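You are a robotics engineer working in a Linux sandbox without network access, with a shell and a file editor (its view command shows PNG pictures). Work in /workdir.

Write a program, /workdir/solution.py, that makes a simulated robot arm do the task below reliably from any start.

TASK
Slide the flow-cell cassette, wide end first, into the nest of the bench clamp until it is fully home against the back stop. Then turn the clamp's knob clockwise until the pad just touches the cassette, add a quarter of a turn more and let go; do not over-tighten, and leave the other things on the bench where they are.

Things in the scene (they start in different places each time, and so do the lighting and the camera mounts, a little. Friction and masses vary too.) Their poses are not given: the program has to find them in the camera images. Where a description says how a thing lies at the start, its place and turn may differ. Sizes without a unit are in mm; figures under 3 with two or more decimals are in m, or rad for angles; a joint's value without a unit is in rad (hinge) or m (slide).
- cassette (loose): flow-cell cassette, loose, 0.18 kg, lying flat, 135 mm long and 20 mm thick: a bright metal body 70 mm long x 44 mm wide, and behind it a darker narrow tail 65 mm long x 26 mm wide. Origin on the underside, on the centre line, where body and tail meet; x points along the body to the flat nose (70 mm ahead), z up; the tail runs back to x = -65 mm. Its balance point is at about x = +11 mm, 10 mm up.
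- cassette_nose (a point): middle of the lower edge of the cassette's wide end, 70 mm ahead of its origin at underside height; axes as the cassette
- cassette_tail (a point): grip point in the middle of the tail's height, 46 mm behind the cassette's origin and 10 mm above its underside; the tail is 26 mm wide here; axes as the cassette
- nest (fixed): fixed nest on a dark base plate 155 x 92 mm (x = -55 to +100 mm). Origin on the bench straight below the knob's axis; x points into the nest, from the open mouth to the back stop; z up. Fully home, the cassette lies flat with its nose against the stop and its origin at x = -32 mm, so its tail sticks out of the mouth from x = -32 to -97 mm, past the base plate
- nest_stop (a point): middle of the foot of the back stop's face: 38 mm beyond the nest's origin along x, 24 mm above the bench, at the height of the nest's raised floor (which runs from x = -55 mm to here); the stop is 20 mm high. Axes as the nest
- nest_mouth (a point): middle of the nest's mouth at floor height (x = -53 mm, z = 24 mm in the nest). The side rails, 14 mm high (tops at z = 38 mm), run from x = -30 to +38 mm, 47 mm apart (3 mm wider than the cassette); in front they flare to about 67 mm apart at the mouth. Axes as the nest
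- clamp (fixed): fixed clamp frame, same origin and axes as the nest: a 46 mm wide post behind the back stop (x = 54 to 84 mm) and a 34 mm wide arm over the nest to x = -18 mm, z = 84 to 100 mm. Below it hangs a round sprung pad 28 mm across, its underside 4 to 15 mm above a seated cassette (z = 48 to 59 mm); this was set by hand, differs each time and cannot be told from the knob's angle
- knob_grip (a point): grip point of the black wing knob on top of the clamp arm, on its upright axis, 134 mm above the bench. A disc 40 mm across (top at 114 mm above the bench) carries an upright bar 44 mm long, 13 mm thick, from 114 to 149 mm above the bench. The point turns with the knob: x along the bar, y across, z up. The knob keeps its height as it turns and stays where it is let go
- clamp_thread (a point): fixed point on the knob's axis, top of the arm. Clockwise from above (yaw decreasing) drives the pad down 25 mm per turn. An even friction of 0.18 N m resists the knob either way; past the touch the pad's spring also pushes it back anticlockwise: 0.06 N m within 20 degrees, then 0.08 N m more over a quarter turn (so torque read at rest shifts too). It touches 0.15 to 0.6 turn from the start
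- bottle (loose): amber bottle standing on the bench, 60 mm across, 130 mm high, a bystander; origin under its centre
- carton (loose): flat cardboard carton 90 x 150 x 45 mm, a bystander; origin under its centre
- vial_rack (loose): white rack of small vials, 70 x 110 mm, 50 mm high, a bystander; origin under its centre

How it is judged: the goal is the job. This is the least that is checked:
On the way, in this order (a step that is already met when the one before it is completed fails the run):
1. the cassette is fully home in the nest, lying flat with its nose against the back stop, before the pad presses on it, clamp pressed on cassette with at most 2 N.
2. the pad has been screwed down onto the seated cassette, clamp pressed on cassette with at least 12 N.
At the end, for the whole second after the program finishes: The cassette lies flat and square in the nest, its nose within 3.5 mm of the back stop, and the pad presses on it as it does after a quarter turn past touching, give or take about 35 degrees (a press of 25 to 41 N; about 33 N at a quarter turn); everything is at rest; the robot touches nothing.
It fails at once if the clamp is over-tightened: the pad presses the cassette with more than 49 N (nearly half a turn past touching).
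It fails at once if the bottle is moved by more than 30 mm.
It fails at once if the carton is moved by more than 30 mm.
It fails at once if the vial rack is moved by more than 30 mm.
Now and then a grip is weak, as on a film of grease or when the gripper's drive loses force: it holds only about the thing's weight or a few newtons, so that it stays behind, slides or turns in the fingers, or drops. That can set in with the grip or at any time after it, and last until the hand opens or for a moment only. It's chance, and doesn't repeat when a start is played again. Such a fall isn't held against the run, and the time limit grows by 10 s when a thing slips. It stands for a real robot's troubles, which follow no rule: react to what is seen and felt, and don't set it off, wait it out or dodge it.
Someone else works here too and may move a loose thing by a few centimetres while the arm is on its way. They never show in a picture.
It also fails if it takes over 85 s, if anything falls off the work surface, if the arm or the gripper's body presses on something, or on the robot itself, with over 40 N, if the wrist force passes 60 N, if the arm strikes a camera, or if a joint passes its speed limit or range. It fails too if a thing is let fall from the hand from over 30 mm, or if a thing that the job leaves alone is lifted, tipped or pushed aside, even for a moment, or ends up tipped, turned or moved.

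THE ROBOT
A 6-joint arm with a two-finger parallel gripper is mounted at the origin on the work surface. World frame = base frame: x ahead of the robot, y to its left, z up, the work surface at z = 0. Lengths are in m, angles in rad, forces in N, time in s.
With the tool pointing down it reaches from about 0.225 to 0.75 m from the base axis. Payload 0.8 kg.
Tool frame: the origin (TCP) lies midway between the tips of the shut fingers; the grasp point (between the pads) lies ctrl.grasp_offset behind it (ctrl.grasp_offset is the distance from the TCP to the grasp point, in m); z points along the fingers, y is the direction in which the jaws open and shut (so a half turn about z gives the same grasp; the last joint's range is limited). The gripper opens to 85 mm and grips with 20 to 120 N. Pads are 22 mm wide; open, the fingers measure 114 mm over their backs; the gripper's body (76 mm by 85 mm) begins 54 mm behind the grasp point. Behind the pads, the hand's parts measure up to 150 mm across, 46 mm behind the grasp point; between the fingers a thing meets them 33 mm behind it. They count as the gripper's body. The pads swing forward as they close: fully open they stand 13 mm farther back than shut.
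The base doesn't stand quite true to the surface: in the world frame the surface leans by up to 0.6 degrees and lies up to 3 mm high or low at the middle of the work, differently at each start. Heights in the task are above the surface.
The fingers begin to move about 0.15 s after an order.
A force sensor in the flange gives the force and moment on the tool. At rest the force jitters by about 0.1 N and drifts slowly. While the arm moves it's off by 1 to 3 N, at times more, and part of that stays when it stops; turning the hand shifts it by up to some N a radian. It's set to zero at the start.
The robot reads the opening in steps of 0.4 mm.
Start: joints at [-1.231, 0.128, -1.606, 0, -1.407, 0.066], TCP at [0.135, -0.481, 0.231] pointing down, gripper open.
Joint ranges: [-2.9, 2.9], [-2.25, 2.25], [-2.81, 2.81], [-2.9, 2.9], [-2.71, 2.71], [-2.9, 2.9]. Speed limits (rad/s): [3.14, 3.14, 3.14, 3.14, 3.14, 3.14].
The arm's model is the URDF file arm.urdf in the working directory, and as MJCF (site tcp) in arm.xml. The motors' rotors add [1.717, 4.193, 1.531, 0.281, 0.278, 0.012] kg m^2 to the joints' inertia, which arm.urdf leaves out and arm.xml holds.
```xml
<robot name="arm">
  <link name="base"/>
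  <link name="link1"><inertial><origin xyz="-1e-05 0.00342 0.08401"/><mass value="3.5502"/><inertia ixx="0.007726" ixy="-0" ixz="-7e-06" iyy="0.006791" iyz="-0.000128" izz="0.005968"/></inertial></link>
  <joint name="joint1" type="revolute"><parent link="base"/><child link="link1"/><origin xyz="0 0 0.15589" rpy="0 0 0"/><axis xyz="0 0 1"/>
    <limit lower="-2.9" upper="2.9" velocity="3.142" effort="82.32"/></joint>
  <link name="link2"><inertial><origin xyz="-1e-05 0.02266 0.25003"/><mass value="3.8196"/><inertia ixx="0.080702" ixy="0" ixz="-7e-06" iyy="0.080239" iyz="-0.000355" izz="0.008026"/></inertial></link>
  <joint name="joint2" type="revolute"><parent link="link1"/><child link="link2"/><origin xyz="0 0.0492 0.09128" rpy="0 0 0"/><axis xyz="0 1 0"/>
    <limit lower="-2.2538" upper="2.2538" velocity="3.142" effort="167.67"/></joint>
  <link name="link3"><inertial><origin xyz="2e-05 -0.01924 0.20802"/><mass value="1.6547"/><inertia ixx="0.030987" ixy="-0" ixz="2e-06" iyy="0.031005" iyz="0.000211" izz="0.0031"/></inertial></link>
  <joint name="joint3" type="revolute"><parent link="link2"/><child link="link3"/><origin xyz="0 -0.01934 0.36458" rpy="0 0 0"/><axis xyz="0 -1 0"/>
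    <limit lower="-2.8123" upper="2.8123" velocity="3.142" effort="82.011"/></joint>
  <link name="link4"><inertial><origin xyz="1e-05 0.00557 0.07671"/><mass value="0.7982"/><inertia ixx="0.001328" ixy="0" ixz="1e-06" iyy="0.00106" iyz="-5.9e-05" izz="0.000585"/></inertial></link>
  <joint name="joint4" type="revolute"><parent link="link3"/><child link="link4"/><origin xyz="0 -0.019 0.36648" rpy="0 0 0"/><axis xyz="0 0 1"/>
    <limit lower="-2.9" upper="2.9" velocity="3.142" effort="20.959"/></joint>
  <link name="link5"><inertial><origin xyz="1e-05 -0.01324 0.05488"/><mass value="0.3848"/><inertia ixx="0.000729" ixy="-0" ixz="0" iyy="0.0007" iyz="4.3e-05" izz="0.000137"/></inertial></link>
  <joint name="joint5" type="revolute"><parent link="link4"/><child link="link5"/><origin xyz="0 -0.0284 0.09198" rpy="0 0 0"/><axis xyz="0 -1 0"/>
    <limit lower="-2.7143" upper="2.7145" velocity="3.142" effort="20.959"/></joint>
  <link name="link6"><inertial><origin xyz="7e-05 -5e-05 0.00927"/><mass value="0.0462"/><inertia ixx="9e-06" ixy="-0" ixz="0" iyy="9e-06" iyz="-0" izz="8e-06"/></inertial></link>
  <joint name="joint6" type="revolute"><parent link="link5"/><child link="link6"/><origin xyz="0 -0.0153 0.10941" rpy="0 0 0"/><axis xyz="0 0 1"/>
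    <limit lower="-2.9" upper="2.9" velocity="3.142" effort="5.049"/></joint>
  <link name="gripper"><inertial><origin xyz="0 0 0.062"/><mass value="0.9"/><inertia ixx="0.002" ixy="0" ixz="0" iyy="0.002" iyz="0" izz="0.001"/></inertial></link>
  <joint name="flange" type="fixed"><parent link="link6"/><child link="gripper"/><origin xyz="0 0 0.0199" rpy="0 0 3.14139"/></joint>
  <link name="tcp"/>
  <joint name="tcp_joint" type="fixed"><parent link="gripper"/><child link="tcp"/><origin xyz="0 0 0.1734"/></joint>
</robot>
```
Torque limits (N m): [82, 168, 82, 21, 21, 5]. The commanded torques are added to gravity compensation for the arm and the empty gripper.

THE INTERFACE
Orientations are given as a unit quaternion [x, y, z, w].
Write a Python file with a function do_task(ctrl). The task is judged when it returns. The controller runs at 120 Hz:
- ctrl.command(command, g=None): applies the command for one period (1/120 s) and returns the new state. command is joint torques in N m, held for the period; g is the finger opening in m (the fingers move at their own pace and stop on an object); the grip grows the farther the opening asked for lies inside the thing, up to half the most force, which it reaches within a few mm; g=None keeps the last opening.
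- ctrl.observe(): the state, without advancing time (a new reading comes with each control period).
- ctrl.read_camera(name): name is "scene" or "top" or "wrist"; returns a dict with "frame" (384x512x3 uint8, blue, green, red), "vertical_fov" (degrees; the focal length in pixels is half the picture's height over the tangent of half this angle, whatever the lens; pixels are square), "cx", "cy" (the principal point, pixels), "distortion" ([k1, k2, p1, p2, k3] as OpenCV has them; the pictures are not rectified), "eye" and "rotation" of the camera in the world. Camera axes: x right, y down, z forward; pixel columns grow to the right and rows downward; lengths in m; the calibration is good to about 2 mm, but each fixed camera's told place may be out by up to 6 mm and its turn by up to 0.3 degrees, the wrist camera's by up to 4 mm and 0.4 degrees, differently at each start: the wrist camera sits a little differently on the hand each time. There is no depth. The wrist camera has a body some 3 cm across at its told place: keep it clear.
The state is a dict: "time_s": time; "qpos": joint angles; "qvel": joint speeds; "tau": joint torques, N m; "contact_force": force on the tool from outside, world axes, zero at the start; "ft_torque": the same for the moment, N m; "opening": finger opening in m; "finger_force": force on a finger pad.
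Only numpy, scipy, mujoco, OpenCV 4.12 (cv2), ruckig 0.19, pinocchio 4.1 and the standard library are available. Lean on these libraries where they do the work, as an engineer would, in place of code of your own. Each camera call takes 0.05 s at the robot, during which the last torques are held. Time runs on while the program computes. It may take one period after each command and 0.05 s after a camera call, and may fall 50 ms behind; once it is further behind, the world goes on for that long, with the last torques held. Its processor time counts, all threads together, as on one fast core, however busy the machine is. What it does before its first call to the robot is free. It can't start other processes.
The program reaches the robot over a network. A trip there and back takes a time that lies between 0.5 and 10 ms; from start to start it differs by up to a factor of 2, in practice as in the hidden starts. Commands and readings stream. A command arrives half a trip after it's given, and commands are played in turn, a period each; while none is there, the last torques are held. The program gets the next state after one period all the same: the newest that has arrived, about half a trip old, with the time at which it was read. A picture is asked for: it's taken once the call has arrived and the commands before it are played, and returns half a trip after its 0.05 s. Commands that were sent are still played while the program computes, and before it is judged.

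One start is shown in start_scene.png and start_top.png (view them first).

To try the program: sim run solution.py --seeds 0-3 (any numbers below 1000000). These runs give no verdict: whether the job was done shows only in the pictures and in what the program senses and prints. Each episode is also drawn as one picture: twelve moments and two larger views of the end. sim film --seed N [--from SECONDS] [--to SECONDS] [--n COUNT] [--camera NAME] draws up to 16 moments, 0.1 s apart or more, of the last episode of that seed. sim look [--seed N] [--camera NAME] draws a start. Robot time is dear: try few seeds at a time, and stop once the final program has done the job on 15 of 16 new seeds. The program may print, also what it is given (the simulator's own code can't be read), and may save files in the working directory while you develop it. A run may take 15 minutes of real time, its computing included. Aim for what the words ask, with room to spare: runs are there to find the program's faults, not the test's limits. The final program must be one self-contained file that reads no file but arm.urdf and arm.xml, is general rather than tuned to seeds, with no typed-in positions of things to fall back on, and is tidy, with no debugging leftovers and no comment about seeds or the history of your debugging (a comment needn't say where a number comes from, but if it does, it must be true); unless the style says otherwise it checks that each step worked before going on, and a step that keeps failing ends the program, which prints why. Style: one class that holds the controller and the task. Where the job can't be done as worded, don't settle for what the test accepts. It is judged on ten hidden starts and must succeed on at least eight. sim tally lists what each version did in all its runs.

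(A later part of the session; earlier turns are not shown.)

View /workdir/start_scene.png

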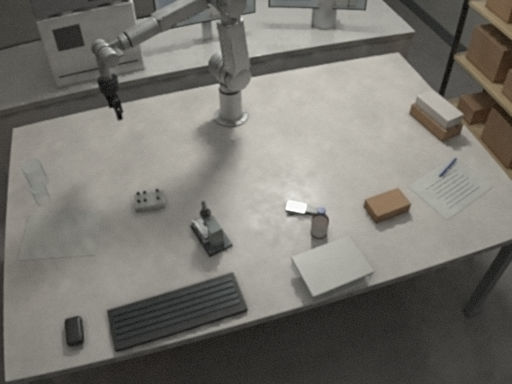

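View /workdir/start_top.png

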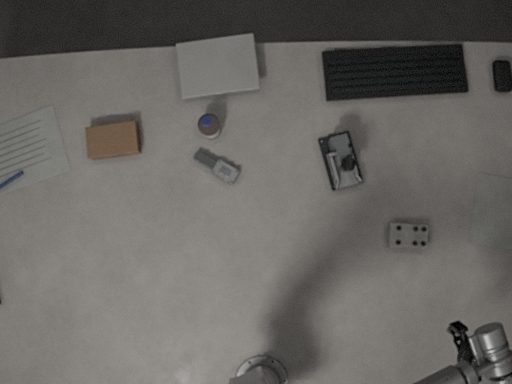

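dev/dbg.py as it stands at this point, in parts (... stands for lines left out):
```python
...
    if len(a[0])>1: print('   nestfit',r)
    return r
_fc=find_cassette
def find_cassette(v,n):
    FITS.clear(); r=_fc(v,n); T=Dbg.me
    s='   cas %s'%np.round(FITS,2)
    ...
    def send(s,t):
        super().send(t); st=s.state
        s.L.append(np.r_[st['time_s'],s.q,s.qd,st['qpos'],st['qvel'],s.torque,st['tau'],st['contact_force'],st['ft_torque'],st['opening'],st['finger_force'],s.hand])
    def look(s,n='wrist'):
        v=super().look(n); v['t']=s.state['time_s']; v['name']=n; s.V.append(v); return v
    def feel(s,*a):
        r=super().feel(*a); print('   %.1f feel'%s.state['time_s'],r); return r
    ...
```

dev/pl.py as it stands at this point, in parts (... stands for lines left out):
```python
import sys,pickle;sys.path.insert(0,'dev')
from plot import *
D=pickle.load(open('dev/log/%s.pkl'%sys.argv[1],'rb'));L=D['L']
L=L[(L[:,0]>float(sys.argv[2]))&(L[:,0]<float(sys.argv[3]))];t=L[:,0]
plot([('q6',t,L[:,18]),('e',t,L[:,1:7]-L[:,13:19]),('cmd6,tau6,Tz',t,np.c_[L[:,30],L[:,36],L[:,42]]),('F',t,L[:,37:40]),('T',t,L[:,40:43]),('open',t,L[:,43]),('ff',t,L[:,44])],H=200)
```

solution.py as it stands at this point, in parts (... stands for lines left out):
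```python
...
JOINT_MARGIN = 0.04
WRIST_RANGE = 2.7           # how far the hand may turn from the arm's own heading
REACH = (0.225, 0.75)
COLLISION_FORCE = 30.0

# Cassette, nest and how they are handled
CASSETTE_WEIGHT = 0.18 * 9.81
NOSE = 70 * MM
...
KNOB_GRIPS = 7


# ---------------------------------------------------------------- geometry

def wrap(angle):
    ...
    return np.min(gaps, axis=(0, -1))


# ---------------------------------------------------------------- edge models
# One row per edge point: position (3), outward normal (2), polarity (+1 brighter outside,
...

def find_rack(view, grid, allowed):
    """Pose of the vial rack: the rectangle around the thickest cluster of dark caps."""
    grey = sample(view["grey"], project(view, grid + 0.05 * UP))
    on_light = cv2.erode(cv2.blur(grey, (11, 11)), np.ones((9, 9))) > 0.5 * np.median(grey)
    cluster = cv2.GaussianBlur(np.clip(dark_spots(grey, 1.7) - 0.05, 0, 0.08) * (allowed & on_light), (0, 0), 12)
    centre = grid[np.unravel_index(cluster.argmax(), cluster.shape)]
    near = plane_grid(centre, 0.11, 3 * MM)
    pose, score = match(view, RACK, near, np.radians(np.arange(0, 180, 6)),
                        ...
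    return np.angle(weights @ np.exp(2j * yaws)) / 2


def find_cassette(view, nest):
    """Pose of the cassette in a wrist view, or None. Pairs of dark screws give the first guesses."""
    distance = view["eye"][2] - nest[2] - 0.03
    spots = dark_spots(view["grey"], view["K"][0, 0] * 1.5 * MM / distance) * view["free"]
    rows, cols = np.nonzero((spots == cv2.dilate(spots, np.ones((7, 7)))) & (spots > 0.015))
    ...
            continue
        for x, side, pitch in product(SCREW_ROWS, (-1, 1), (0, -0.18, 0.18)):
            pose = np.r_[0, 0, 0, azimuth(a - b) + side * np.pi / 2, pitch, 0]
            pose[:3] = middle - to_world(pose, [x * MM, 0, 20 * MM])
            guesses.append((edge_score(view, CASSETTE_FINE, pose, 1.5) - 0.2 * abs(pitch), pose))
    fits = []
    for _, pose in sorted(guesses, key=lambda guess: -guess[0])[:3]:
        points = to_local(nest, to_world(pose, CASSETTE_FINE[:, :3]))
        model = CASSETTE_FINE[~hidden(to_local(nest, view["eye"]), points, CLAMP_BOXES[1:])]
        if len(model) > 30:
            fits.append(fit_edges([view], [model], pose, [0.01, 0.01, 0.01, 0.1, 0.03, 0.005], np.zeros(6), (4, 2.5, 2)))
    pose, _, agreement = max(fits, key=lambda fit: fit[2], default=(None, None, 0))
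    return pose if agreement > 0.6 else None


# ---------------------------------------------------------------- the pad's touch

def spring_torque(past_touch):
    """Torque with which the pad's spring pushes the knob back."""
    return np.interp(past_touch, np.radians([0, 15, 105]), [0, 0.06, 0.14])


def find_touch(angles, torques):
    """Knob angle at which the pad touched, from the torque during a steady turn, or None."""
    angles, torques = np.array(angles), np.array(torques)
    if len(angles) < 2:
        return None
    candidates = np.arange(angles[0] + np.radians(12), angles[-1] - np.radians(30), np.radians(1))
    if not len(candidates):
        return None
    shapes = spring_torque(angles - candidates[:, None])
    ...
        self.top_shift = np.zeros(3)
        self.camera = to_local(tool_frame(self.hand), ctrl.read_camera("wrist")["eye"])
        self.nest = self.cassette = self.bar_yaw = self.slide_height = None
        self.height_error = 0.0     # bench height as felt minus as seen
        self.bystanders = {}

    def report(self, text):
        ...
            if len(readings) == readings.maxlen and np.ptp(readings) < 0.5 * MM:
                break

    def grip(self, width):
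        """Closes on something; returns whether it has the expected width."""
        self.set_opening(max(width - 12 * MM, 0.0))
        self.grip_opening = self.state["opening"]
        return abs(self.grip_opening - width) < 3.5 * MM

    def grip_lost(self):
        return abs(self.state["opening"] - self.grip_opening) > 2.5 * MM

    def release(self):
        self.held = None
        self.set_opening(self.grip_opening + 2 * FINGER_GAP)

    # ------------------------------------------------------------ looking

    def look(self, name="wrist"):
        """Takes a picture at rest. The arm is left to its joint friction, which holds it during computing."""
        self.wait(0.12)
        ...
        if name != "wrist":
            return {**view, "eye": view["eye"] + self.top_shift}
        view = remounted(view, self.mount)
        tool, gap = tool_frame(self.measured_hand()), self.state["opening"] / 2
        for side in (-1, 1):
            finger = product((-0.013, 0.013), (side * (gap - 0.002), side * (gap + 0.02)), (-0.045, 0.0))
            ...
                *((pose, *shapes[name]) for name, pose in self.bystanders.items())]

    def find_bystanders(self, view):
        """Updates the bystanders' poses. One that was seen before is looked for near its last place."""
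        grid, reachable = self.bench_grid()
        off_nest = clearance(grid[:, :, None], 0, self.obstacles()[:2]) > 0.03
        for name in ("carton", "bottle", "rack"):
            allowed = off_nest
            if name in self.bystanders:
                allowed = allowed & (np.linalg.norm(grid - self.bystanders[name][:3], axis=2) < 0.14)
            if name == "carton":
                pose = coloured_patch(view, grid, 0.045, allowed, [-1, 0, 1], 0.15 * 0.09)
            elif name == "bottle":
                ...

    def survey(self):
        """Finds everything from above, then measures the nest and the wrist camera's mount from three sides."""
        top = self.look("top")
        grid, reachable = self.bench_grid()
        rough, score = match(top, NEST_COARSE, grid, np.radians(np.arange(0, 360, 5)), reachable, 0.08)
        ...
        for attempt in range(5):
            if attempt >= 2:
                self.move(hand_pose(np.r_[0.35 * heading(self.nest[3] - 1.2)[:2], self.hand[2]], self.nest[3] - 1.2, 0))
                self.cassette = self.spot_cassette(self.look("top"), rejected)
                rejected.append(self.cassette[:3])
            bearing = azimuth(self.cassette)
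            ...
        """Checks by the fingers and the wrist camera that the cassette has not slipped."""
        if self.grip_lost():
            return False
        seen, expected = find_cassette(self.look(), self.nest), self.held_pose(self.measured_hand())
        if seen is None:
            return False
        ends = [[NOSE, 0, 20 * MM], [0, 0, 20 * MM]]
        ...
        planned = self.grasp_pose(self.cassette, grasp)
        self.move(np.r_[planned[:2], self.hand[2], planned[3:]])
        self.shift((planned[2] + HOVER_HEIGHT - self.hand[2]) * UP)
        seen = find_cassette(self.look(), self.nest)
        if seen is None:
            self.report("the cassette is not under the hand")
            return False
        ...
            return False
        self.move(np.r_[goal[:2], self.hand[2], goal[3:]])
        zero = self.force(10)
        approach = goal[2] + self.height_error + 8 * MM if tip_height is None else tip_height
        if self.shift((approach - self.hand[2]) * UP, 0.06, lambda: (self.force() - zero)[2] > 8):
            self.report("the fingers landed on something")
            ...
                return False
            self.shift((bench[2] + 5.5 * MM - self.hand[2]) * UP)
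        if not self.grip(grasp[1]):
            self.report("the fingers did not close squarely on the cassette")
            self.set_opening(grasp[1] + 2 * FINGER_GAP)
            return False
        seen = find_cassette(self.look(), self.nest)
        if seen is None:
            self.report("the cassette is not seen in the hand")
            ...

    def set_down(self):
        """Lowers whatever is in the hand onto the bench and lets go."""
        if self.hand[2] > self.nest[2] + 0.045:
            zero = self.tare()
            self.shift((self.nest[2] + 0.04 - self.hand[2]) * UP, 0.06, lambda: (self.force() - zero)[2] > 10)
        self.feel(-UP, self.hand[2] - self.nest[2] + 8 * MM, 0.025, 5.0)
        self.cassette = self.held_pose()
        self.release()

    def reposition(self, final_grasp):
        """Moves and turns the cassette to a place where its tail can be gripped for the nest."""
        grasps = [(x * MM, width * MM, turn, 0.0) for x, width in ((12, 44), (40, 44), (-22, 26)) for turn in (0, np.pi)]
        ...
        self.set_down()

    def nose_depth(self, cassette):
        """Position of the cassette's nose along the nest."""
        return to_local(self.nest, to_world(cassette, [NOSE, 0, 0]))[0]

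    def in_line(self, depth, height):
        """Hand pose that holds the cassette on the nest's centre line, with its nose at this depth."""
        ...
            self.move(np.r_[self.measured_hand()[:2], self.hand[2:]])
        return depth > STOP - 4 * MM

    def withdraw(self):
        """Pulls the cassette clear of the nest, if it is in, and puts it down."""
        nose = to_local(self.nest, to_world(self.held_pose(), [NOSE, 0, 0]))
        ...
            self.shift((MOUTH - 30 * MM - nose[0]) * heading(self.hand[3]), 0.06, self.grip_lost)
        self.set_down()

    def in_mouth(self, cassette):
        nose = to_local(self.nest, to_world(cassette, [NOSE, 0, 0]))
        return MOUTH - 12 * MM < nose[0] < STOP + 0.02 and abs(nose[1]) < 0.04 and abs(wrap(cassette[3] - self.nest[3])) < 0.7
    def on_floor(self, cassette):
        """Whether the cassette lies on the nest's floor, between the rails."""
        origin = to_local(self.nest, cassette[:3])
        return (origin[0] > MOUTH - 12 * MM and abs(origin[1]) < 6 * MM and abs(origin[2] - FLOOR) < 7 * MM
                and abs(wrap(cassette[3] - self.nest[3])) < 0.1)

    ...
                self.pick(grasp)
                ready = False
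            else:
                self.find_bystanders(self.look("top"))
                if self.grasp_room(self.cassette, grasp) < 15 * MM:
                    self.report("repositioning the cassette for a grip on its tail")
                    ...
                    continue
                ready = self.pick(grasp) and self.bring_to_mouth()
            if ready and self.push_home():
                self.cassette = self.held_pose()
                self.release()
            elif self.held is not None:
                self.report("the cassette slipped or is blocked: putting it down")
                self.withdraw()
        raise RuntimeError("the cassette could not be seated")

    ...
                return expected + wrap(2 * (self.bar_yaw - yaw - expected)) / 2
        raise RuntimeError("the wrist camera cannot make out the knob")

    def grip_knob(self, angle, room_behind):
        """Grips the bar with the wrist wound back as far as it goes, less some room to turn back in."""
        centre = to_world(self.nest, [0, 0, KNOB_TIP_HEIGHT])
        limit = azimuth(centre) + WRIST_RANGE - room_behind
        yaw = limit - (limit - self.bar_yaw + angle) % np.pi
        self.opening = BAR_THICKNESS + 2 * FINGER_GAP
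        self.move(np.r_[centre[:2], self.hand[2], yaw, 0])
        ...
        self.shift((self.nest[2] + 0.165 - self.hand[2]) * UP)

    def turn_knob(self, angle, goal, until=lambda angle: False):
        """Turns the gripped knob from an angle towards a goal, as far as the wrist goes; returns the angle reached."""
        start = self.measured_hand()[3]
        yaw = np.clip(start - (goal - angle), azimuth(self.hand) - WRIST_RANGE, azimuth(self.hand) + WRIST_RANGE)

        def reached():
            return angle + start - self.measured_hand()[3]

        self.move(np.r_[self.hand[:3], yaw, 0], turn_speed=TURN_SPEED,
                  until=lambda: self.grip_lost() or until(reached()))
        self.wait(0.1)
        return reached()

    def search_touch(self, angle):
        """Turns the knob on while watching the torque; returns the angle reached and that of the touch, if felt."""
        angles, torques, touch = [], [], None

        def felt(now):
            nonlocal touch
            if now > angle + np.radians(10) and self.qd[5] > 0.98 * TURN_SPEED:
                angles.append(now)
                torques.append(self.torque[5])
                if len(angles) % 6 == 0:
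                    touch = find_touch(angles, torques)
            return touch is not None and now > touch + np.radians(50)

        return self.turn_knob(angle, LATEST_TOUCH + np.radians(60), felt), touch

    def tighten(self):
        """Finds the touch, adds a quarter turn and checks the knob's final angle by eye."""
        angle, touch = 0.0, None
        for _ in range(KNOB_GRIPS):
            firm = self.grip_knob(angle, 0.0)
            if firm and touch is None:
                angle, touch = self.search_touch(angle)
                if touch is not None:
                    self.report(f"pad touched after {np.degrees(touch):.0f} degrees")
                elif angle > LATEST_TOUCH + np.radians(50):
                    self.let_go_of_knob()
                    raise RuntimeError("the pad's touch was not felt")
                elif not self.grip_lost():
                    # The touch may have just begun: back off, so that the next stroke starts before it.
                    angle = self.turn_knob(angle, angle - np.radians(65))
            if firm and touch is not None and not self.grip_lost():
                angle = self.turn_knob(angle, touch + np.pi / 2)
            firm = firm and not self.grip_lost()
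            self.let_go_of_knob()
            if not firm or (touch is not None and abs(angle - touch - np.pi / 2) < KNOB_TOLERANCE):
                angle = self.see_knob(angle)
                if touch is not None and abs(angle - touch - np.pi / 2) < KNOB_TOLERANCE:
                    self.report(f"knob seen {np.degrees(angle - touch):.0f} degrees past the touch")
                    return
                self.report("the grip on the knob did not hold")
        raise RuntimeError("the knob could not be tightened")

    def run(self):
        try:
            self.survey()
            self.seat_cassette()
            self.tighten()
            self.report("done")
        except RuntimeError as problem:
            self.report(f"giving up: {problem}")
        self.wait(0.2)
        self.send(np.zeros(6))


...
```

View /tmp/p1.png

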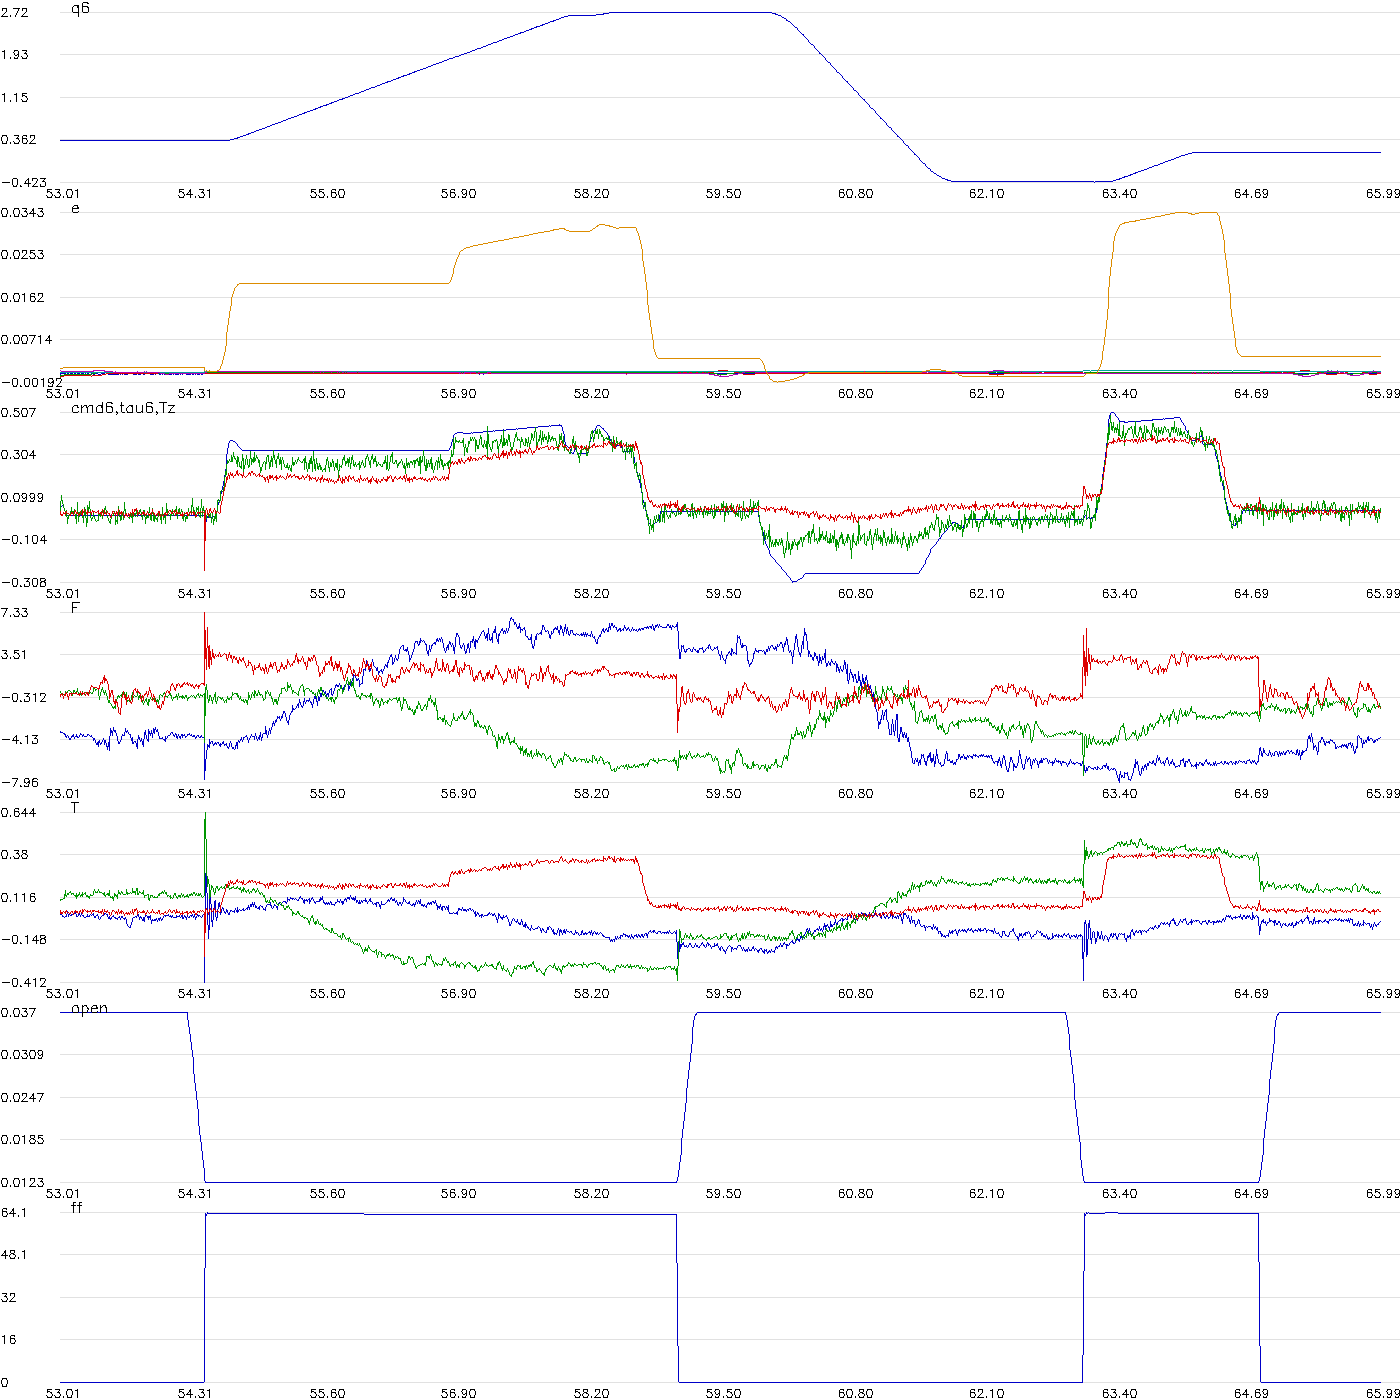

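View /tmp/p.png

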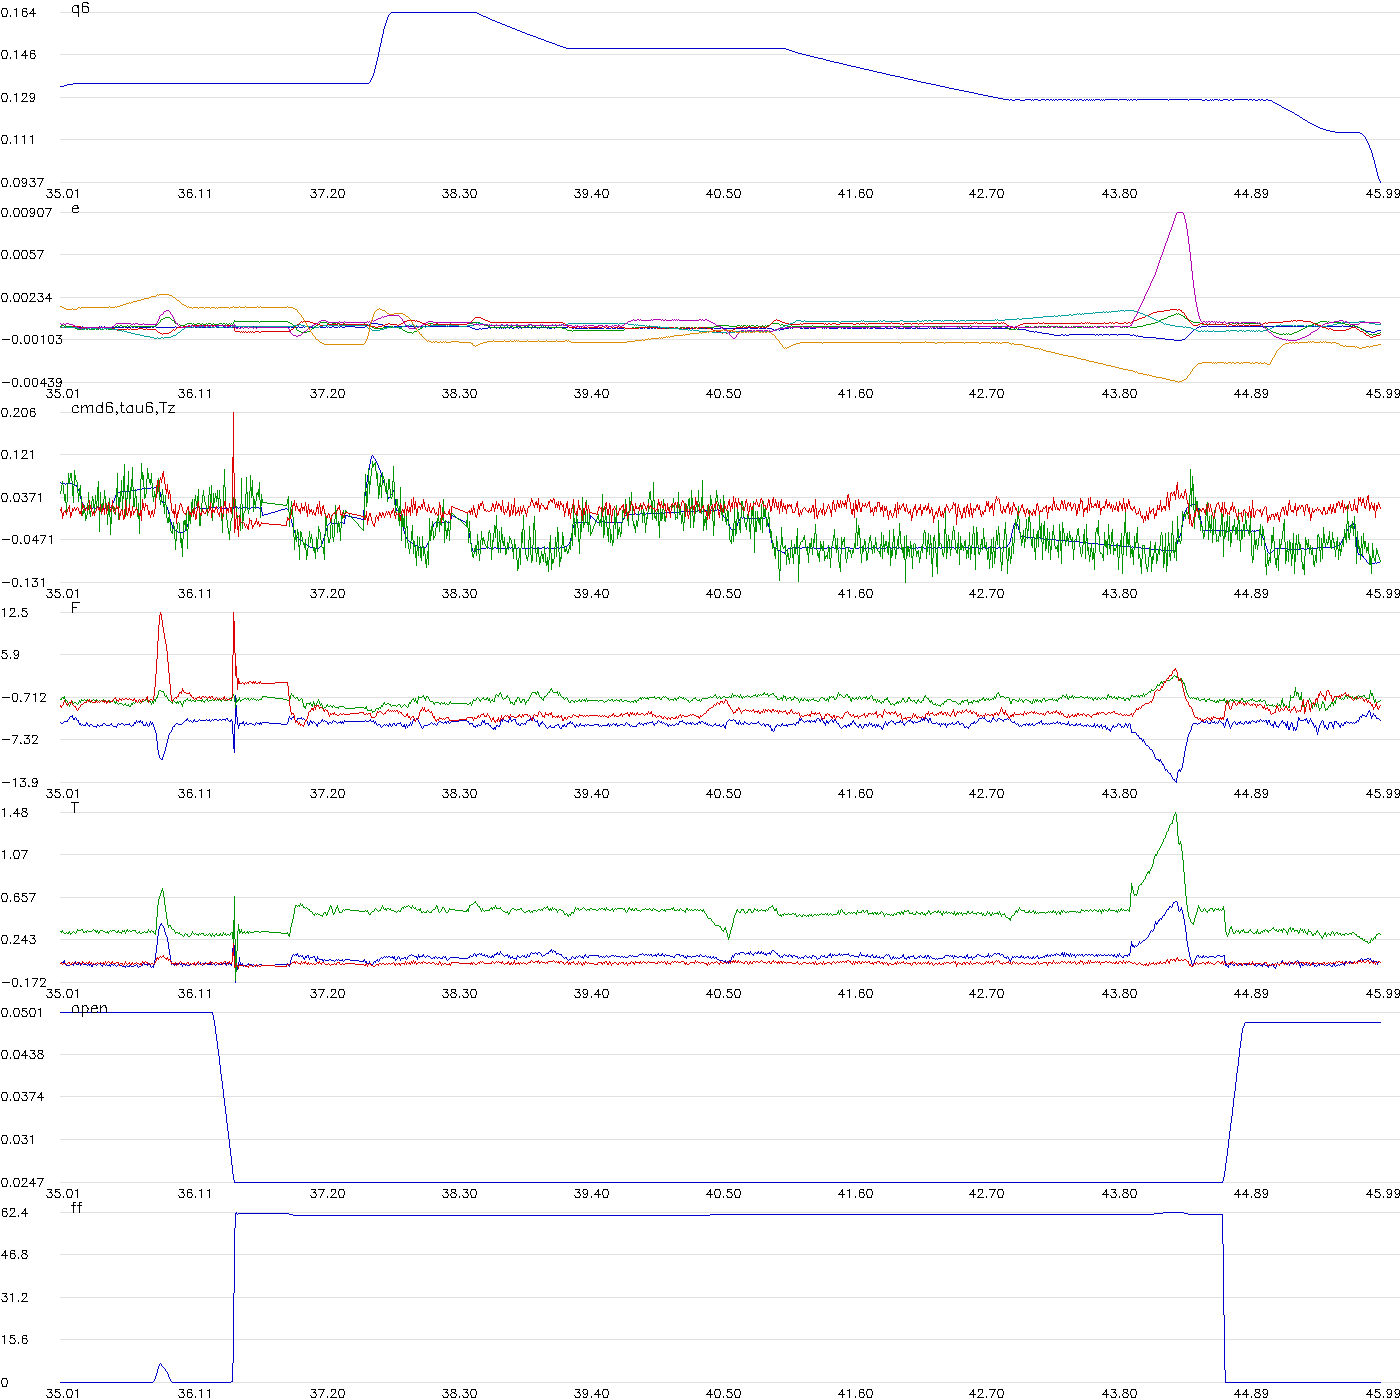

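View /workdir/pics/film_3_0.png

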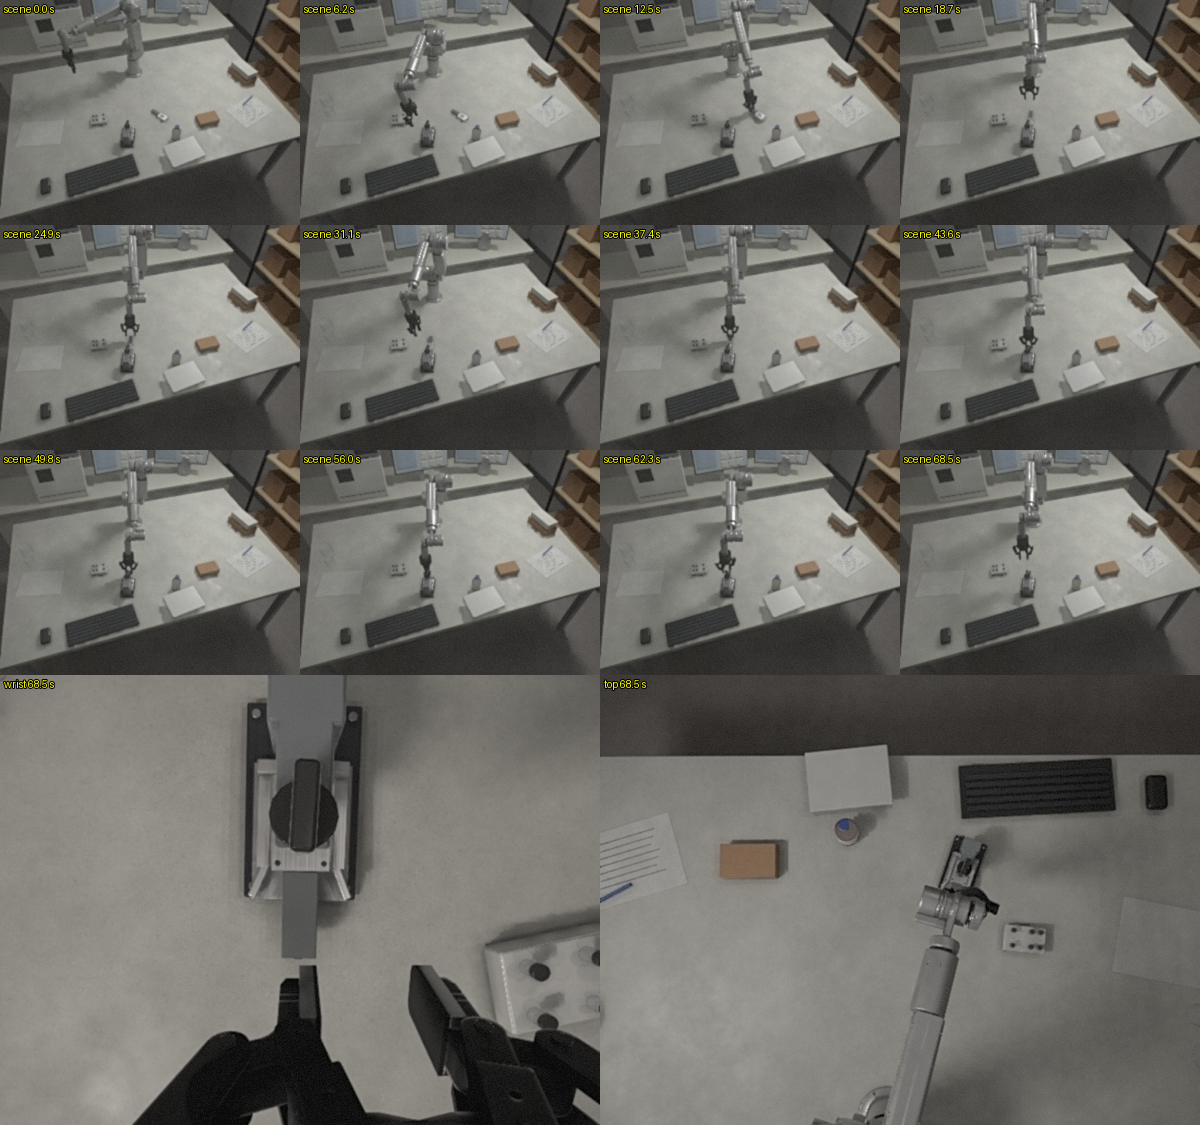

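```bash
cd /workdir; cat > dev/ed.py <<'E'
def edit(*pairs):
    s=open('solution.py').read()
    for p in pairs:
        if len(p)==2:
            assert s.count(p[0])==1,(s.count(p[0]),p[0]); s=s.replace(*p)
        else:
            a=s.index(p[0]); b=s.index(p[1],a); s=s[:a]+p[2]+s[b:]
    open('solution.py','w').write(s)
E
python - <<'E'
import sys;sys.path.insert(0,'dev')
from ed import edit
edit(
('def find_cassette(view, nest):','    distance = view','''def find_cassette(view, nest, yaw=None):
    """Pose of the cassette in a wrist view, or None.

    Pairs of dark screws give the first guesses. They look the same from both ends, so the tail's
    edges tell the direction, unless the yaw is roughly known."""
'''),
('''            pose[:3] = middle - to_world(pose, [x * MM, 0, 20 * MM])
''','''# ------------------------------''','''            pose[:3] = middle - to_world(pose, [x * MM, 0, 20 * MM])
            if yaw is None or np.cos(pose[3] - yaw) > 0:
                guesses.append(pose)

    def merit(pose):
        return edge_score(view, CASSETTE_FINE, pose, 1.5) - 0.3 * abs(pose[4])

    fits = []
    for guess in sorted(guesses, key=merit)[-4:]:
        points = to_local(nest, to_world(guess, CASSETTE_FINE[:, :3]))
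        model = CASSETTE_FINE[~hidden(to_local(nest, view["eye"]), points, CLAMP_BOXES[1:])]
        if len(model) > 30:
            pose, _, agreement = fit_edges([view], [model], guess, [0.01, 0.01, 0.01, 0.1, 0.03, 0.005],
                                           np.zeros(6), (4, 2.5, 2))
            if agreement > 0.6 and merit(pose) > 0.2:
                fits.append(pose)
    return max(fits, key=merit, default=None)


'''),
('np.radians([0, 15, 105]), [0, 0.06, 0.14])','np.radians([0, 5, 95]), [0, 0.06, 0.14])'),
('def find_touch(angles, torques):','    if not len(candidates)','''def find_touch(samples):
    """Knob angle at which the pad touched, from (angle, torque) samples of steady turning, or None."""
    angles, torques = np.transpose(samples)
    candidates = np.arange(angles.min() + np.radians(10), angles.max() - np.radians(20), np.radians(1))
'''),
('''    cluster = cv2.GaussianBlur(np.clip(dark_spots(grey, 1.7) - 0.05, 0, 0.08) * (allowed & on_light), (0, 0), 12)
''','''    caps = np.clip(dark_spots(grey, 1.7) - 0.05, 0, 0.08) * (allowed & on_light & in_picture(view, pixels))
    cluster = cv2.GaussianBlur(caps, (0, 0), 12)
'''),
('''    grey = sample(view["grey"], project(view, grid + 0.05 * UP))
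''','''    pixels = project(view, grid + 0.05 * UP)
    grey = sample(view["grey"], pixels)
'''),
('        self.height_error = 0.0     # bench height as felt minus as seen\n','        self.knob_samples = []      # (angle, wrist joint torque) while the knob turns steadily\n'),
('goal[2] + self.height_error + 8 * MM','goal[2] + 8 * MM'),
('    def grip(self, width):','    def release(self):','''    def grip(self, width):
        """Closes on something; returns whether it has the expected width and is firmly held."""
        self.set_opening(max(width - 12 * MM, 0.0))
        self.grip_opening = self.state["opening"]
        return abs(self.grip_opening - width) < 3.5 * MM and not self.grip_lost()

    def grip_lost(self):
        return abs(self.state["opening"] - self.grip_opening) > 2.5 * MM or self.state["finger_force"] < WEAK_GRIP

'''),
('COLLISION_FORCE = 30.0\n','COLLISION_FORCE = 30.0\nWEAK_GRIP = 15.0            # a sound grip reads about 60 N\n'),
('    def look(self, name="wrist"):','        tool, gap = tool_frame','''    def picture(self, name):
        """Takes a picture at rest. The arm is left to its joint friction, which holds it during computing."""
        self.wait(0.12)
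        self.send(np.zeros(6))
        return make_view(self.ctrl.read_camera(name))

    def look_from_top(self):
        """A top view with the arm masked out."""
        view = self.picture("top")
        view["eye"] = view["eye"] + self.top_shift
        tip = self.kinematics(self.state["qpos"])[0]
        joints = np.vstack([self.data.xpos[1:], tip])
        thickness = view["K"][0, 0] * 0.15 / (view["eye"][2] - joints[-3, 2])
        cv2.polylines(view["free"], [project(view, joints).astype(np.int32)], False, 0, int(thickness))
        return view

    def look(self):
        """A wrist view with the fingers masked out."""
        view = remounted(self.picture("wrist"), self.mount)
'''),
('        top = self.look("top")','        top = self.look_from_top()'),
('self.spot_cassette(self.look("top")','self.spot_cassette(self.look_from_top()'),
('self.find_bystanders(self.look("top"))','self.find_bystanders(self.look_from_top())'),
('''One that was seen before is looked for near its last place."""''','''One that was seen before is looked for near its last place, if in view."""'''),
('''                allowed = allowed & (np.linalg.norm(grid - self.bystanders[name][:3], axis=2) < 0.14)
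''','''                distance = np.linalg.norm(grid - self.bystanders[name][:3], axis=2)
                if not in_picture(view, project(view, grid[distance < 0.08] + 0.08 * UP)).all():
                    continue
                allowed = allowed & (distance < 0.14)
'''),
('        seen, expected = find_cassette(self.look(), self.nest), self.held_pose(self.measured_hand())\n',
 '        expected = self.held_pose(self.measured_hand())\n        seen = find_cassette(self.look(), self.nest, expected[3])\n'),
('''        seen = find_cassette(self.look(), self.nest)
        if seen is None:
            self.report("the cassette is not under''','''        seen = find_cassette(self.look(), self.nest, self.cassette[3])
        if seen is None:
            self.report("the cassette is not under'''),
('''        seen = find_cassette(self.look(), self.nest)
''','''        seen = find_cassette(self.look(), self.nest, self.cassette[3])
'''),
('did not close squarely on','did not close squarely and firmly on'),
('''        """Position of the cassette's nose along the nest."""
        return to_local(self.nest, to_world(cassette, [NOSE, 0, 0]))[0]
''','''        """Position of the cassette's nose along the nest, going by the rear of its body, which stays in view."""
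        return to_local(self.nest, to_world(cassette, [0, 0, 20 * MM]))[0] + NOSE * np.cos(cassette[3] - self.nest[3])
'''),
('    def withdraw(self):','    def in_mouth','''    def abandon(self):
        """Lets go of the cassette where it is supported: on the nest's floor, or else on the bench."""
        cassette = self.held_pose()
        if self.on_floor(cassette) and self.grip_lost():
            self.cassette = cassette
            self.release()
            return
        if self.in_mouth(cassette) and not self.dropped():
            self.shift((MOUTH - 30 * MM - self.nose_depth(cassette)) * heading(self.hand[3]), 0.06, self.dropped)
        self.set_down()

'''),
('self.withdraw()','self.abandon()'),
('    def grip_lost(self):\n','''    def dropped(self):
        return self.state["opening"] < self.grip_opening - 5 * MM

    def grip_lost(self):
'''),
('        if self.hand[2] > self.nest[2] + 0.045:','        self.cassette = self.held_pose()\n        self.release()\n\n    def repos','''        if self.hand[2] > self.nest[2] + 0.045 and not self.dropped():
            zero = self.tare()
            self.shift((self.nest[2] + 0.04 - self.hand[2]) * UP, 0.06, lambda: (self.force() - zero)[2] > 10)
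        if not self.dropped():
            self.feel(-UP, self.hand[2] - self.nest[2] + 8 * MM, 0.02, 5.0)
'''),
('abs(origin[2] - FLOOR) < 7 * MM','abs(origin[2] - FLOOR) < 10 * MM'),
('origin[0] > MOUTH - 12 * MM','origin[0] > MOUTH - 8 * MM'),
('    def grip_knob(self, angle, room_behind):','        yaw = limit','''    def grip_knob(self, angle):
        """Grips the bar with the wrist wound back as far as it goes."""
        centre = to_world(self.nest, [0, 0, KNOB_TIP_HEIGHT])
        limit = azimuth(centre) + WRIST_RANGE
'''),
('    def search_touch(self, angle):','    def run(self):','''    def search_touch(self, angle):
        """Turns the knob on while watching the torque; returns the angle reached and that of the touch, if felt.

        The wrist joint's torque at a steady speed is used: unlike the force sensor's reading it does not
        shift as the hand turns, so the samples of all strokes can be pooled."""
        touch, earlier = None, len(self.knob_samples)

        def felt(now):
            nonlocal touch
            if now > angle + np.radians(10) and self.qd[5] > 0.98 * TURN_SPEED:
                self.knob_samples.append((now, self.torque[5]))
                if len(self.knob_samples) % 6 == 0:
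                    touch = find_touch(self.knob_samples)
            return touch is not None and now > touch + np.radians(45)

        reached, firm = self.turn_knob(angle, LATEST_TOUCH + np.radians(45), felt)
        if not firm:
            del self.knob_samples[max(earlier, len(self.knob_samples) - 30):]
        return reached, firm, touch

    def tighten(self):
        """Finds the touch, adds a quarter turn and checks the knob's final angle by eye."""
        angle, touch = 0.0, None

        def tight():
            return touch is not None and abs(angle - touch - np.pi / 2) < KNOB_TOLERANCE

        for _ in range(KNOB_GRIPS):
            firm = self.grip_knob(angle)
            if firm and touch is None:
                angle, firm, touch = self.search_touch(angle)
            if firm and touch is not None:
                angle, firm = self.turn_knob(angle, touch + np.pi / 2)
            self.let_go_of_knob()
            if not firm:
                self.report("the grip on the knob did not hold")
            if not firm or tight():
                angle = self.see_knob(angle)
            if tight():
                self.report(f"pad touched after {np.degrees(touch):.0f} degrees; "
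                            f"knob seen {np.degrees(angle - touch):.0f} degrees past that")
                return
            if touch is None and angle > LATEST_TOUCH + np.radians(35):
                raise RuntimeError("the pad's touch was not felt")
        raise RuntimeError("the knob could not be tightened")

    def confirm_seated(self):
        self.locate_cassette()
        if not self.on_floor(self.cassette) or STOP - self.nose_depth(self.cassette) > 3.5 * MM:
            raise RuntimeError("the cassette is clamped, but no longer home")

'''),
('''        """Turns the gripped knob from an angle towards a goal, as far as the wrist goes; returns the angle reached."""''',
'''        """Turns the gripped knob from an angle towards a goal, as far as the wrist goes.

        Returns the angle reached and whether the grip held throughout."""'''),
('''        self.move(np.r_[self.hand[:3], yaw, 0], turn_speed=TURN_SPEED,''','    def search_touch','''        def should_stop():
            nonlocal firm
            firm = firm and not self.grip_lost()
            return not firm or until(reached())

        self.move(np.r_[self.hand[:3], yaw, 0], turn_speed=TURN_SPEED, until=should_stop)
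        self.wait(0.1)
        return reached(), firm and not self.grip_lost()

'''),
('        start = self.measured_hand()[3]\n','        start, firm = self.measured_hand()[3], True\n'),
('            self.tighten()\n','            self.tighten()\n            self.confirm_seated()\n'),
)
s=open('dev/dbg.py').read()
s=s.replace("def find_cassette(v,n):","def find_cassette(v,n,y=None):").replace("_fc(v,n)","_fc(v,n,y)").replace("def look(s,n='wrist'):\n        v=super().look(n)","def look(s,n='wrist'):\n        v=super().look()").replace("s+=' rel","s+=' sc %.2f'%edge_score(v,CASSETTE_FINE,r,1.5)+' rel")
open('dev/dbg.py','w').write(s)
E
cat > dev/t4.py <<'E'
import sys,pickle,time;sys.path.insert(0,'.')
from solution import *
np.set_printoptions(precision=1,suppress=True)
for n in sys.argv[1:]:
  D=pickle.load(open('dev/log/%s.pkl'%n,'rb'))
  for v in D['V']:
    if v['name']!='wrist':continue
    v['grey']=cv2.GaussianBlur(v['frame'].astype(np.float32).mean(axis=2), (0, 0), 0.7)
    p=find_cassette(v,D['nest'])
    if p is None: print('%.1f'%v['t'],None);continue
    f=np.r_[to_world(p,[.07,0,0]),p[3]+np.pi,-p[4],0]
    print('%.1f'%v['t'],to_local(D['nest'],p[:3])*1e3,np.degrees([wrap(p[3]-D['nest'][3]),p[4]]),'%.2f flip %.2f'%(edge_score(v,CASSETTE_FINE,p,1.5),edge_score(v,CASSETTE_FINE,f,1.5)))
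E
python dev/t4.py 644_202; sim run dev/dbg.py --seeds 1-3
```

```text
2.4 [23.1 -7.1 35.9] [157.1  -0.1] 0.50 flip 0.47
4.0 None
5.6 None
7.4 [-189.4  207.4   -3.2] [53.4  0.2] 0.88 flip 0.73
9.1 [-188.7  206.1   -0.1] [53.3  0.2] 0.90 flip 0.71
11.5 [-188.1  206.1    0.8] [53.7  0.3] 0.67 flip 0.53
12.2 [-188.5  206.    18. ] [53.6  0.2] 0.66 flip 0.53
14.3 [-147.    -1.    28.8] [0.3 0.7] 0.66 flip 0.53
17.7 [-145.7    0.2   -3.6] [0.3 0. ] 0.86 flip 0.74
19.4 [-146.4   -0.8   -1.1] [ 0.5 -0.2] 0.86 flip 0.74
21.9 [-147.8    0.4   -2.9] [ 0.4 -0.1] 0.88 flip 0.79
24.6 [-146.4   -0.8   -1.1] [ 0.5 -0.1] 0.88 flip 0.74
26.9 [-145.9   -1.3   -0.4] [0.9 0. ] 0.67 flip 0.55
27.6 [-146.4   -1.5   17.3] [0.8 0.7] 0.68 flip 0.55
31.7 [-147.    -0.3   -2.4] [1. 0.] 0.88 flip 0.79
34.3 [-145.6   -1.3   -1. ] [ 1.  -0.1] 0.87 flip 0.74
36.7 [-145.2   -1.8   -0.3] [1.4 0.2] 0.67 flip 0.56
37.4 [-145.8   -2.    17.4] [1.3 0.8] 0.68 flip 0.55
38.3 [-147.3   -0.9   29.6] [0.4 0.8] 0.68 flip 0.55
39.4 [-108.2   -0.7   29.7] [0.3 1. ] 0.69 flip 0.55
46.4 [-31.4   0.4  21.3] [0.1 0.1] 0.79 flip 0.63
47.7 [-32.3  -0.3  24.1] [0.2 1. ] 0.74 flip 0.54
49.3 [-32.   -0.8  24.6] [0.5 0.7] 0.58 flip 0.45
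52.1 [-31.2   0.1  20.5] [0.1 0.3] 0.76 flip 0.61
66.9 [-31.9  -0.   20.8] [0.4 0.2] 0.73 flip 0.57
seed 1: ran (52.31 s, 0.92 s of it while the program computed)
  peaks (forces smoothed over 0.04 s; joint_speed as a share of its limit): {'wrist_N': 10.59, 'joint_speed': 0.65}
  printed:
       nestfit (array([ 0.5207, -0.041 , -0.0024,  0.3156,  0.0019,  0.0008]), array([ 0.0015, -0.0006, -0.0007,  0.0025,  0.0016,  0.0002]), np.float64(0.853904282115869))
      5.6 s  nest at [ 0.521 -0.041 -0.002  0.316]; also seen: carton, bottle, rack
       cas [0.88 0.89 0.89 0.9 ] sc 0.74 rel hand mm [  78.1   25.1 -190.3] yaw -6.2 pitch 0.4 z -7.6
      7.2 s  repositioning the cassette for a grip on its tail
       cas [0.62 0.68 0.91 0.93] sc 0.70 rel hand mm [-15.2  -0.9 -36. ] yaw 0.2 pitch -0.1 z -3.8
       10.9 feel [ 0.5692  0.1348 -0.0072]
       11.6 grip 42.6 64.5N
       cas [0.49 0.47 0.64 0.85] sc 0.35 rel hand mm [-12.5  -1.2  -0.1] yaw 0.4 pitch 1.2 z -1.4
       route 87 2 z 0.016 [0.26   0.0445]
       cas [0.45 0.46 0.57 0.83] sc 0.35 rel hand mm [-12.4  -1.2  -0.1] yaw 0.4 pitch 1.1 z 16.3
       14.2 feel [ 0.5993  0.1869 -0.0016]
       cas [0.94 0.91 0.96 0.96] sc 0.72 rel hand mm [  79.3   23.7 -190.6] yaw -0.4 pitch -0.1 z -8.0
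       cas [0.75 0.7  0.93 0.93] sc 0.82 rel hand mm [ 44.7  -0.9 -35.8] yaw 0.2 pitch 0.5 z -3.9
       19.4 feel [ 0.5714  0.139  -0.0016]
       20.1 grip 24.7 62.0N
       cas [0.74 0.55 0.92 0.87] sc 0.58 rel hand mm [46.3 -0.7 -8.7] yaw -0.1 pitch 0.0 z -4.5
       route 109 3 z 0.022 [2.8168 0.0092]
       cas [0.54 0.52 0.85 0.8 ] sc 0.60 rel hand mm [46.3 -0.7 -9.1] yaw 0.1 pitch 0.2 z 12.9
       cas [0.6  0.58 0.82 0.87] sc 0.62 rel hand mm [46.  -0.3 -8.2] yaw 0.1 pitch 0.6 z 27.9
       cas [0.59 0.61 0.81 0.84] sc 0.62 rel hand mm [46.  -0.4 -8.4] yaw 0.0 pitch 0.5 z 27.6
       26.0 feel [ 0.3748 -0.0891  0.0292]
       29.9 push depth 38.2 True
       cas [0.87 0.91 0.86 0.89] sc 0.66 rel hand mm [  75.4   23.5 -164.7] yaw 0.2 pitch -0.1 z 18.0
     31.8 s  cassette in the nest, nose seen -0.7 mm from the stop
       34.1 grip 12.3 63.5N
       43.0 grip 12.3 63.8N
     49.8 s  pad touched after 188 degrees; knob seen 88 degrees past that
       cas [0.4  0.89 0.83 0.91] sc 0.61 rel hand mm [  75.1   22.6 -164.8] yaw 0.2 pitch 0.1 z 17.8
     50.7 s  done
        dev/log/520_41.pkl
seed 2: ran (54.47 s, 1.15 s of it while the program computed)
  peaks (forces smoothed over 0.04 s; joint_speed as a share of its limit): {'wrist_N': 11.45, 'joint_speed': 0.63}; upsets: ['cassette was moved 19 mm at 7.8 s']
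  printed:
       nestfit (array([ 0.6504, -0.1747, -0.0054, -0.2892, -0.0004,  0.0034]), array([-0.002 , -0.0014, -0.0015,  0.002 , -0.0009, -0.0002]), np.float64(0.8123515439429929))
      5.6 s  nest at [ 0.65  -0.175 -0.005 -0.289]; also seen: carton, bottle, rack
       cas [0.97 0.92 0.98 0.99] sc 0.87 rel hand mm [  76.3   21.8 -185.7] yaw 35.7 pitch 0.5 z -6.1
      7.6 s  repositioning the cassette for a grip on its tail
       cas [0.26 0.5  0.89 0.88] sc 0.49 rel hand mm [-33.7  -3.7 -36.5] yaw -0.0 pitch -1.3 z -2.7
      9.2 s  the cassette has been moved
       cas [0.95 0.89 0.99 0.99] sc 0.87 rel hand mm [  77.8   24.2 -185.6] yaw 36.8 pitch 0.8 z -6.0
     11.1 s  repositioning the cassette for a grip on its tail
       cas [0.62 0.77 0.95 0.95] sc 0.72 rel hand mm [-15.    0.1 -36.5] yaw -0.0 pitch -0.7 z -2.6
       14.8 feel [ 0.6474  0.2152 -0.0057]
       15.5 grip 42.6 64.6N
       cas [0.3  0.69 0.45 0.77] sc 0.36 rel hand mm [-12.3  -0.1  -0.6] yaw 0.0 pitch 0.4 z -0.4
       route 52 2 z 0.018 [0.3928 0.0137]
       cas [0.77 0.45 0.73 0.88] sc 0.36 rel hand mm [-12.3  -0.3  -0.4] yaw 0.1 pitch 0.5 z 17.4
       18.3 feel [0.5435 0.2754 0.0004]
       cas [0.94 0.91 0.99 0.99] sc 0.87 rel hand mm [  78.2   23.7 -184.9] yaw 28.7 pitch 0.8 z -5.3
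       cas [0.79 0.75 0.97 0.97] sc 0.91 rel hand mm [ 45.6  -0.2 -38.9] yaw 0.1 pitch -0.6 z -3.7
       23.6 feel [ 0.5867  0.2405 -0.    ]
       24.3 grip 24.7 62.1N
       cas [0.74 0.72 0.93 0.94] sc 0.73 rel hand mm [45.6 -0.2 -7.6] yaw -0.0 pitch 0.4 z -1.8
       route 109 3 z 0.023 [0.911  0.0179]
       cas [0.74 0.67 0.93 0.93] sc 0.73 rel hand mm [45.6 -0.2 -7.7] yaw 0.0 pitch 0.4 z 15.8
       cas [0.52 0.61 0.82 0.85] sc 0.68 rel hand mm [45.7 -0.3 -8. ] yaw -0.1 pitch 0.3 z 23.9
       cas [0.63 0.62 0.81 0.85] sc 0.70 rel hand mm [45.8 -0.2 -8.4] yaw -0.2 pitch -0.1 z 23.4
       30.6 feel [ 0.504  -0.131   0.0262]
       34.5 push depth 38.2 True
       cas [0.9  0.9  0.92 0.93] sc 0.75 rel hand mm [  76.4   23.1 -164. ] yaw 0.8 pitch -0.2 z 15.6
     36.3 s  cassette in the nest, nose seen -1.0 mm from the stop
       38.7 grip 12.3 63.7N
       47.2 grip 12.3 63.9N
     52.3 s  pad touched after 123 degrees; knob seen 88 degrees past that
       cas [0.92 0.97 0.93 0.91] sc 0.73 rel hand mm [  75.4   22.4 -162.9] yaw -0.4 pitch -0.3 z 16.7
     52.9 s  done
        dev/log/650_174.pkl
seed 3: ran (43.75 s, 0.82 s of it while the program computed)
  peaks (forces smoothed over 0.04 s; joint_speed as a share of its limit): {'wrist_N': 8.77, 'joint_speed': 0.65}; upsets: ['cassette was moved 25 mm at 6.6 s']
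  printed:
       nestfit (array([ 0.5346, -0.1309, -0.0041,  0.058 , -0.0039,  0.0011]), array([-0.0013,  0.0005, -0.001 ,  0.0011,  0.002 ,  0.0001]), np.float64(0.8428927680798005))
      5.4 s  nest at [ 0.535 -0.131 -0.004  0.058]; also seen: carton, bottle, rack
       cas [0.77 0.89 0.97 0.96] sc 0.84 rel hand mm [ 111.8   21.9 -188.2] yaw 54.4 pitch 0.8 z -7.3
       cas [0.7  0.74 0.92 0.91] sc 0.86 rel hand mm [ 45.6   0.2 -38.5] yaw 0.2 pitch 0.2 z -5.3
       10.9 feel [ 0.4601  0.2785 -0.0038]
       11.6 grip 24.7 61.2N
       cas [0.54 0.69 0.58 0.83] sc 0.56 rel hand mm [46.4 -0.5 -5.3] yaw 0.3 pitch -0.1 z -3.2
       route 109 3 z 0.020 [0.9765 0.0179]
       cas [0.69 0.71 0.55 0.86] sc 0.60 rel hand mm [44.4  0.  -2.4] yaw -0.5 pitch 5.3 z 17.4
       cas [0.57 0.78 0.6  0.93] sc 0.56 rel hand mm [46.4 -0.5 -5.8] yaw 0.1 pitch -0.3 z 25.2
       cas [0.6  0.79 0.59 0.9 ] sc 0.57 rel hand mm [46.6 -0.4 -5.7] yaw 0.2 pitch -0.7 z 25.1
       17.8 feel [ 0.3808 -0.1401  0.0258]
       21.9 push depth 39.3 True
       cas [0.98 0.9  0.91 0.94] sc 0.81 rel hand mm [  75.    23.3 -163.9] yaw -0.1 pitch -0.0 z 17.1
     23.7 s  cassette in the nest, nose seen -1.1 mm from the stop
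       26.1 grip 12.0 63.3N
       34.7 grip 12.0 63.0N
     41.3 s  pad touched after 172 degrees; knob seen 87 degrees past that
       cas [0.57 0.86 0.94 0.86] sc 0.73 rel hand mm [  78.3   22.5 -161. ] yaw -0.2 pitch -10.0 z 20.0
     42.2 s  done
        dev/log/534_130.pkl
seed 1 drawn, picture: /workdir/pics/film_6_1.png
seed 2 drawn, picture: /workdir/pics/film_6_2.png
seed 3 drawn, picture: /workdir/pics/film_6_3.png
3 run
```

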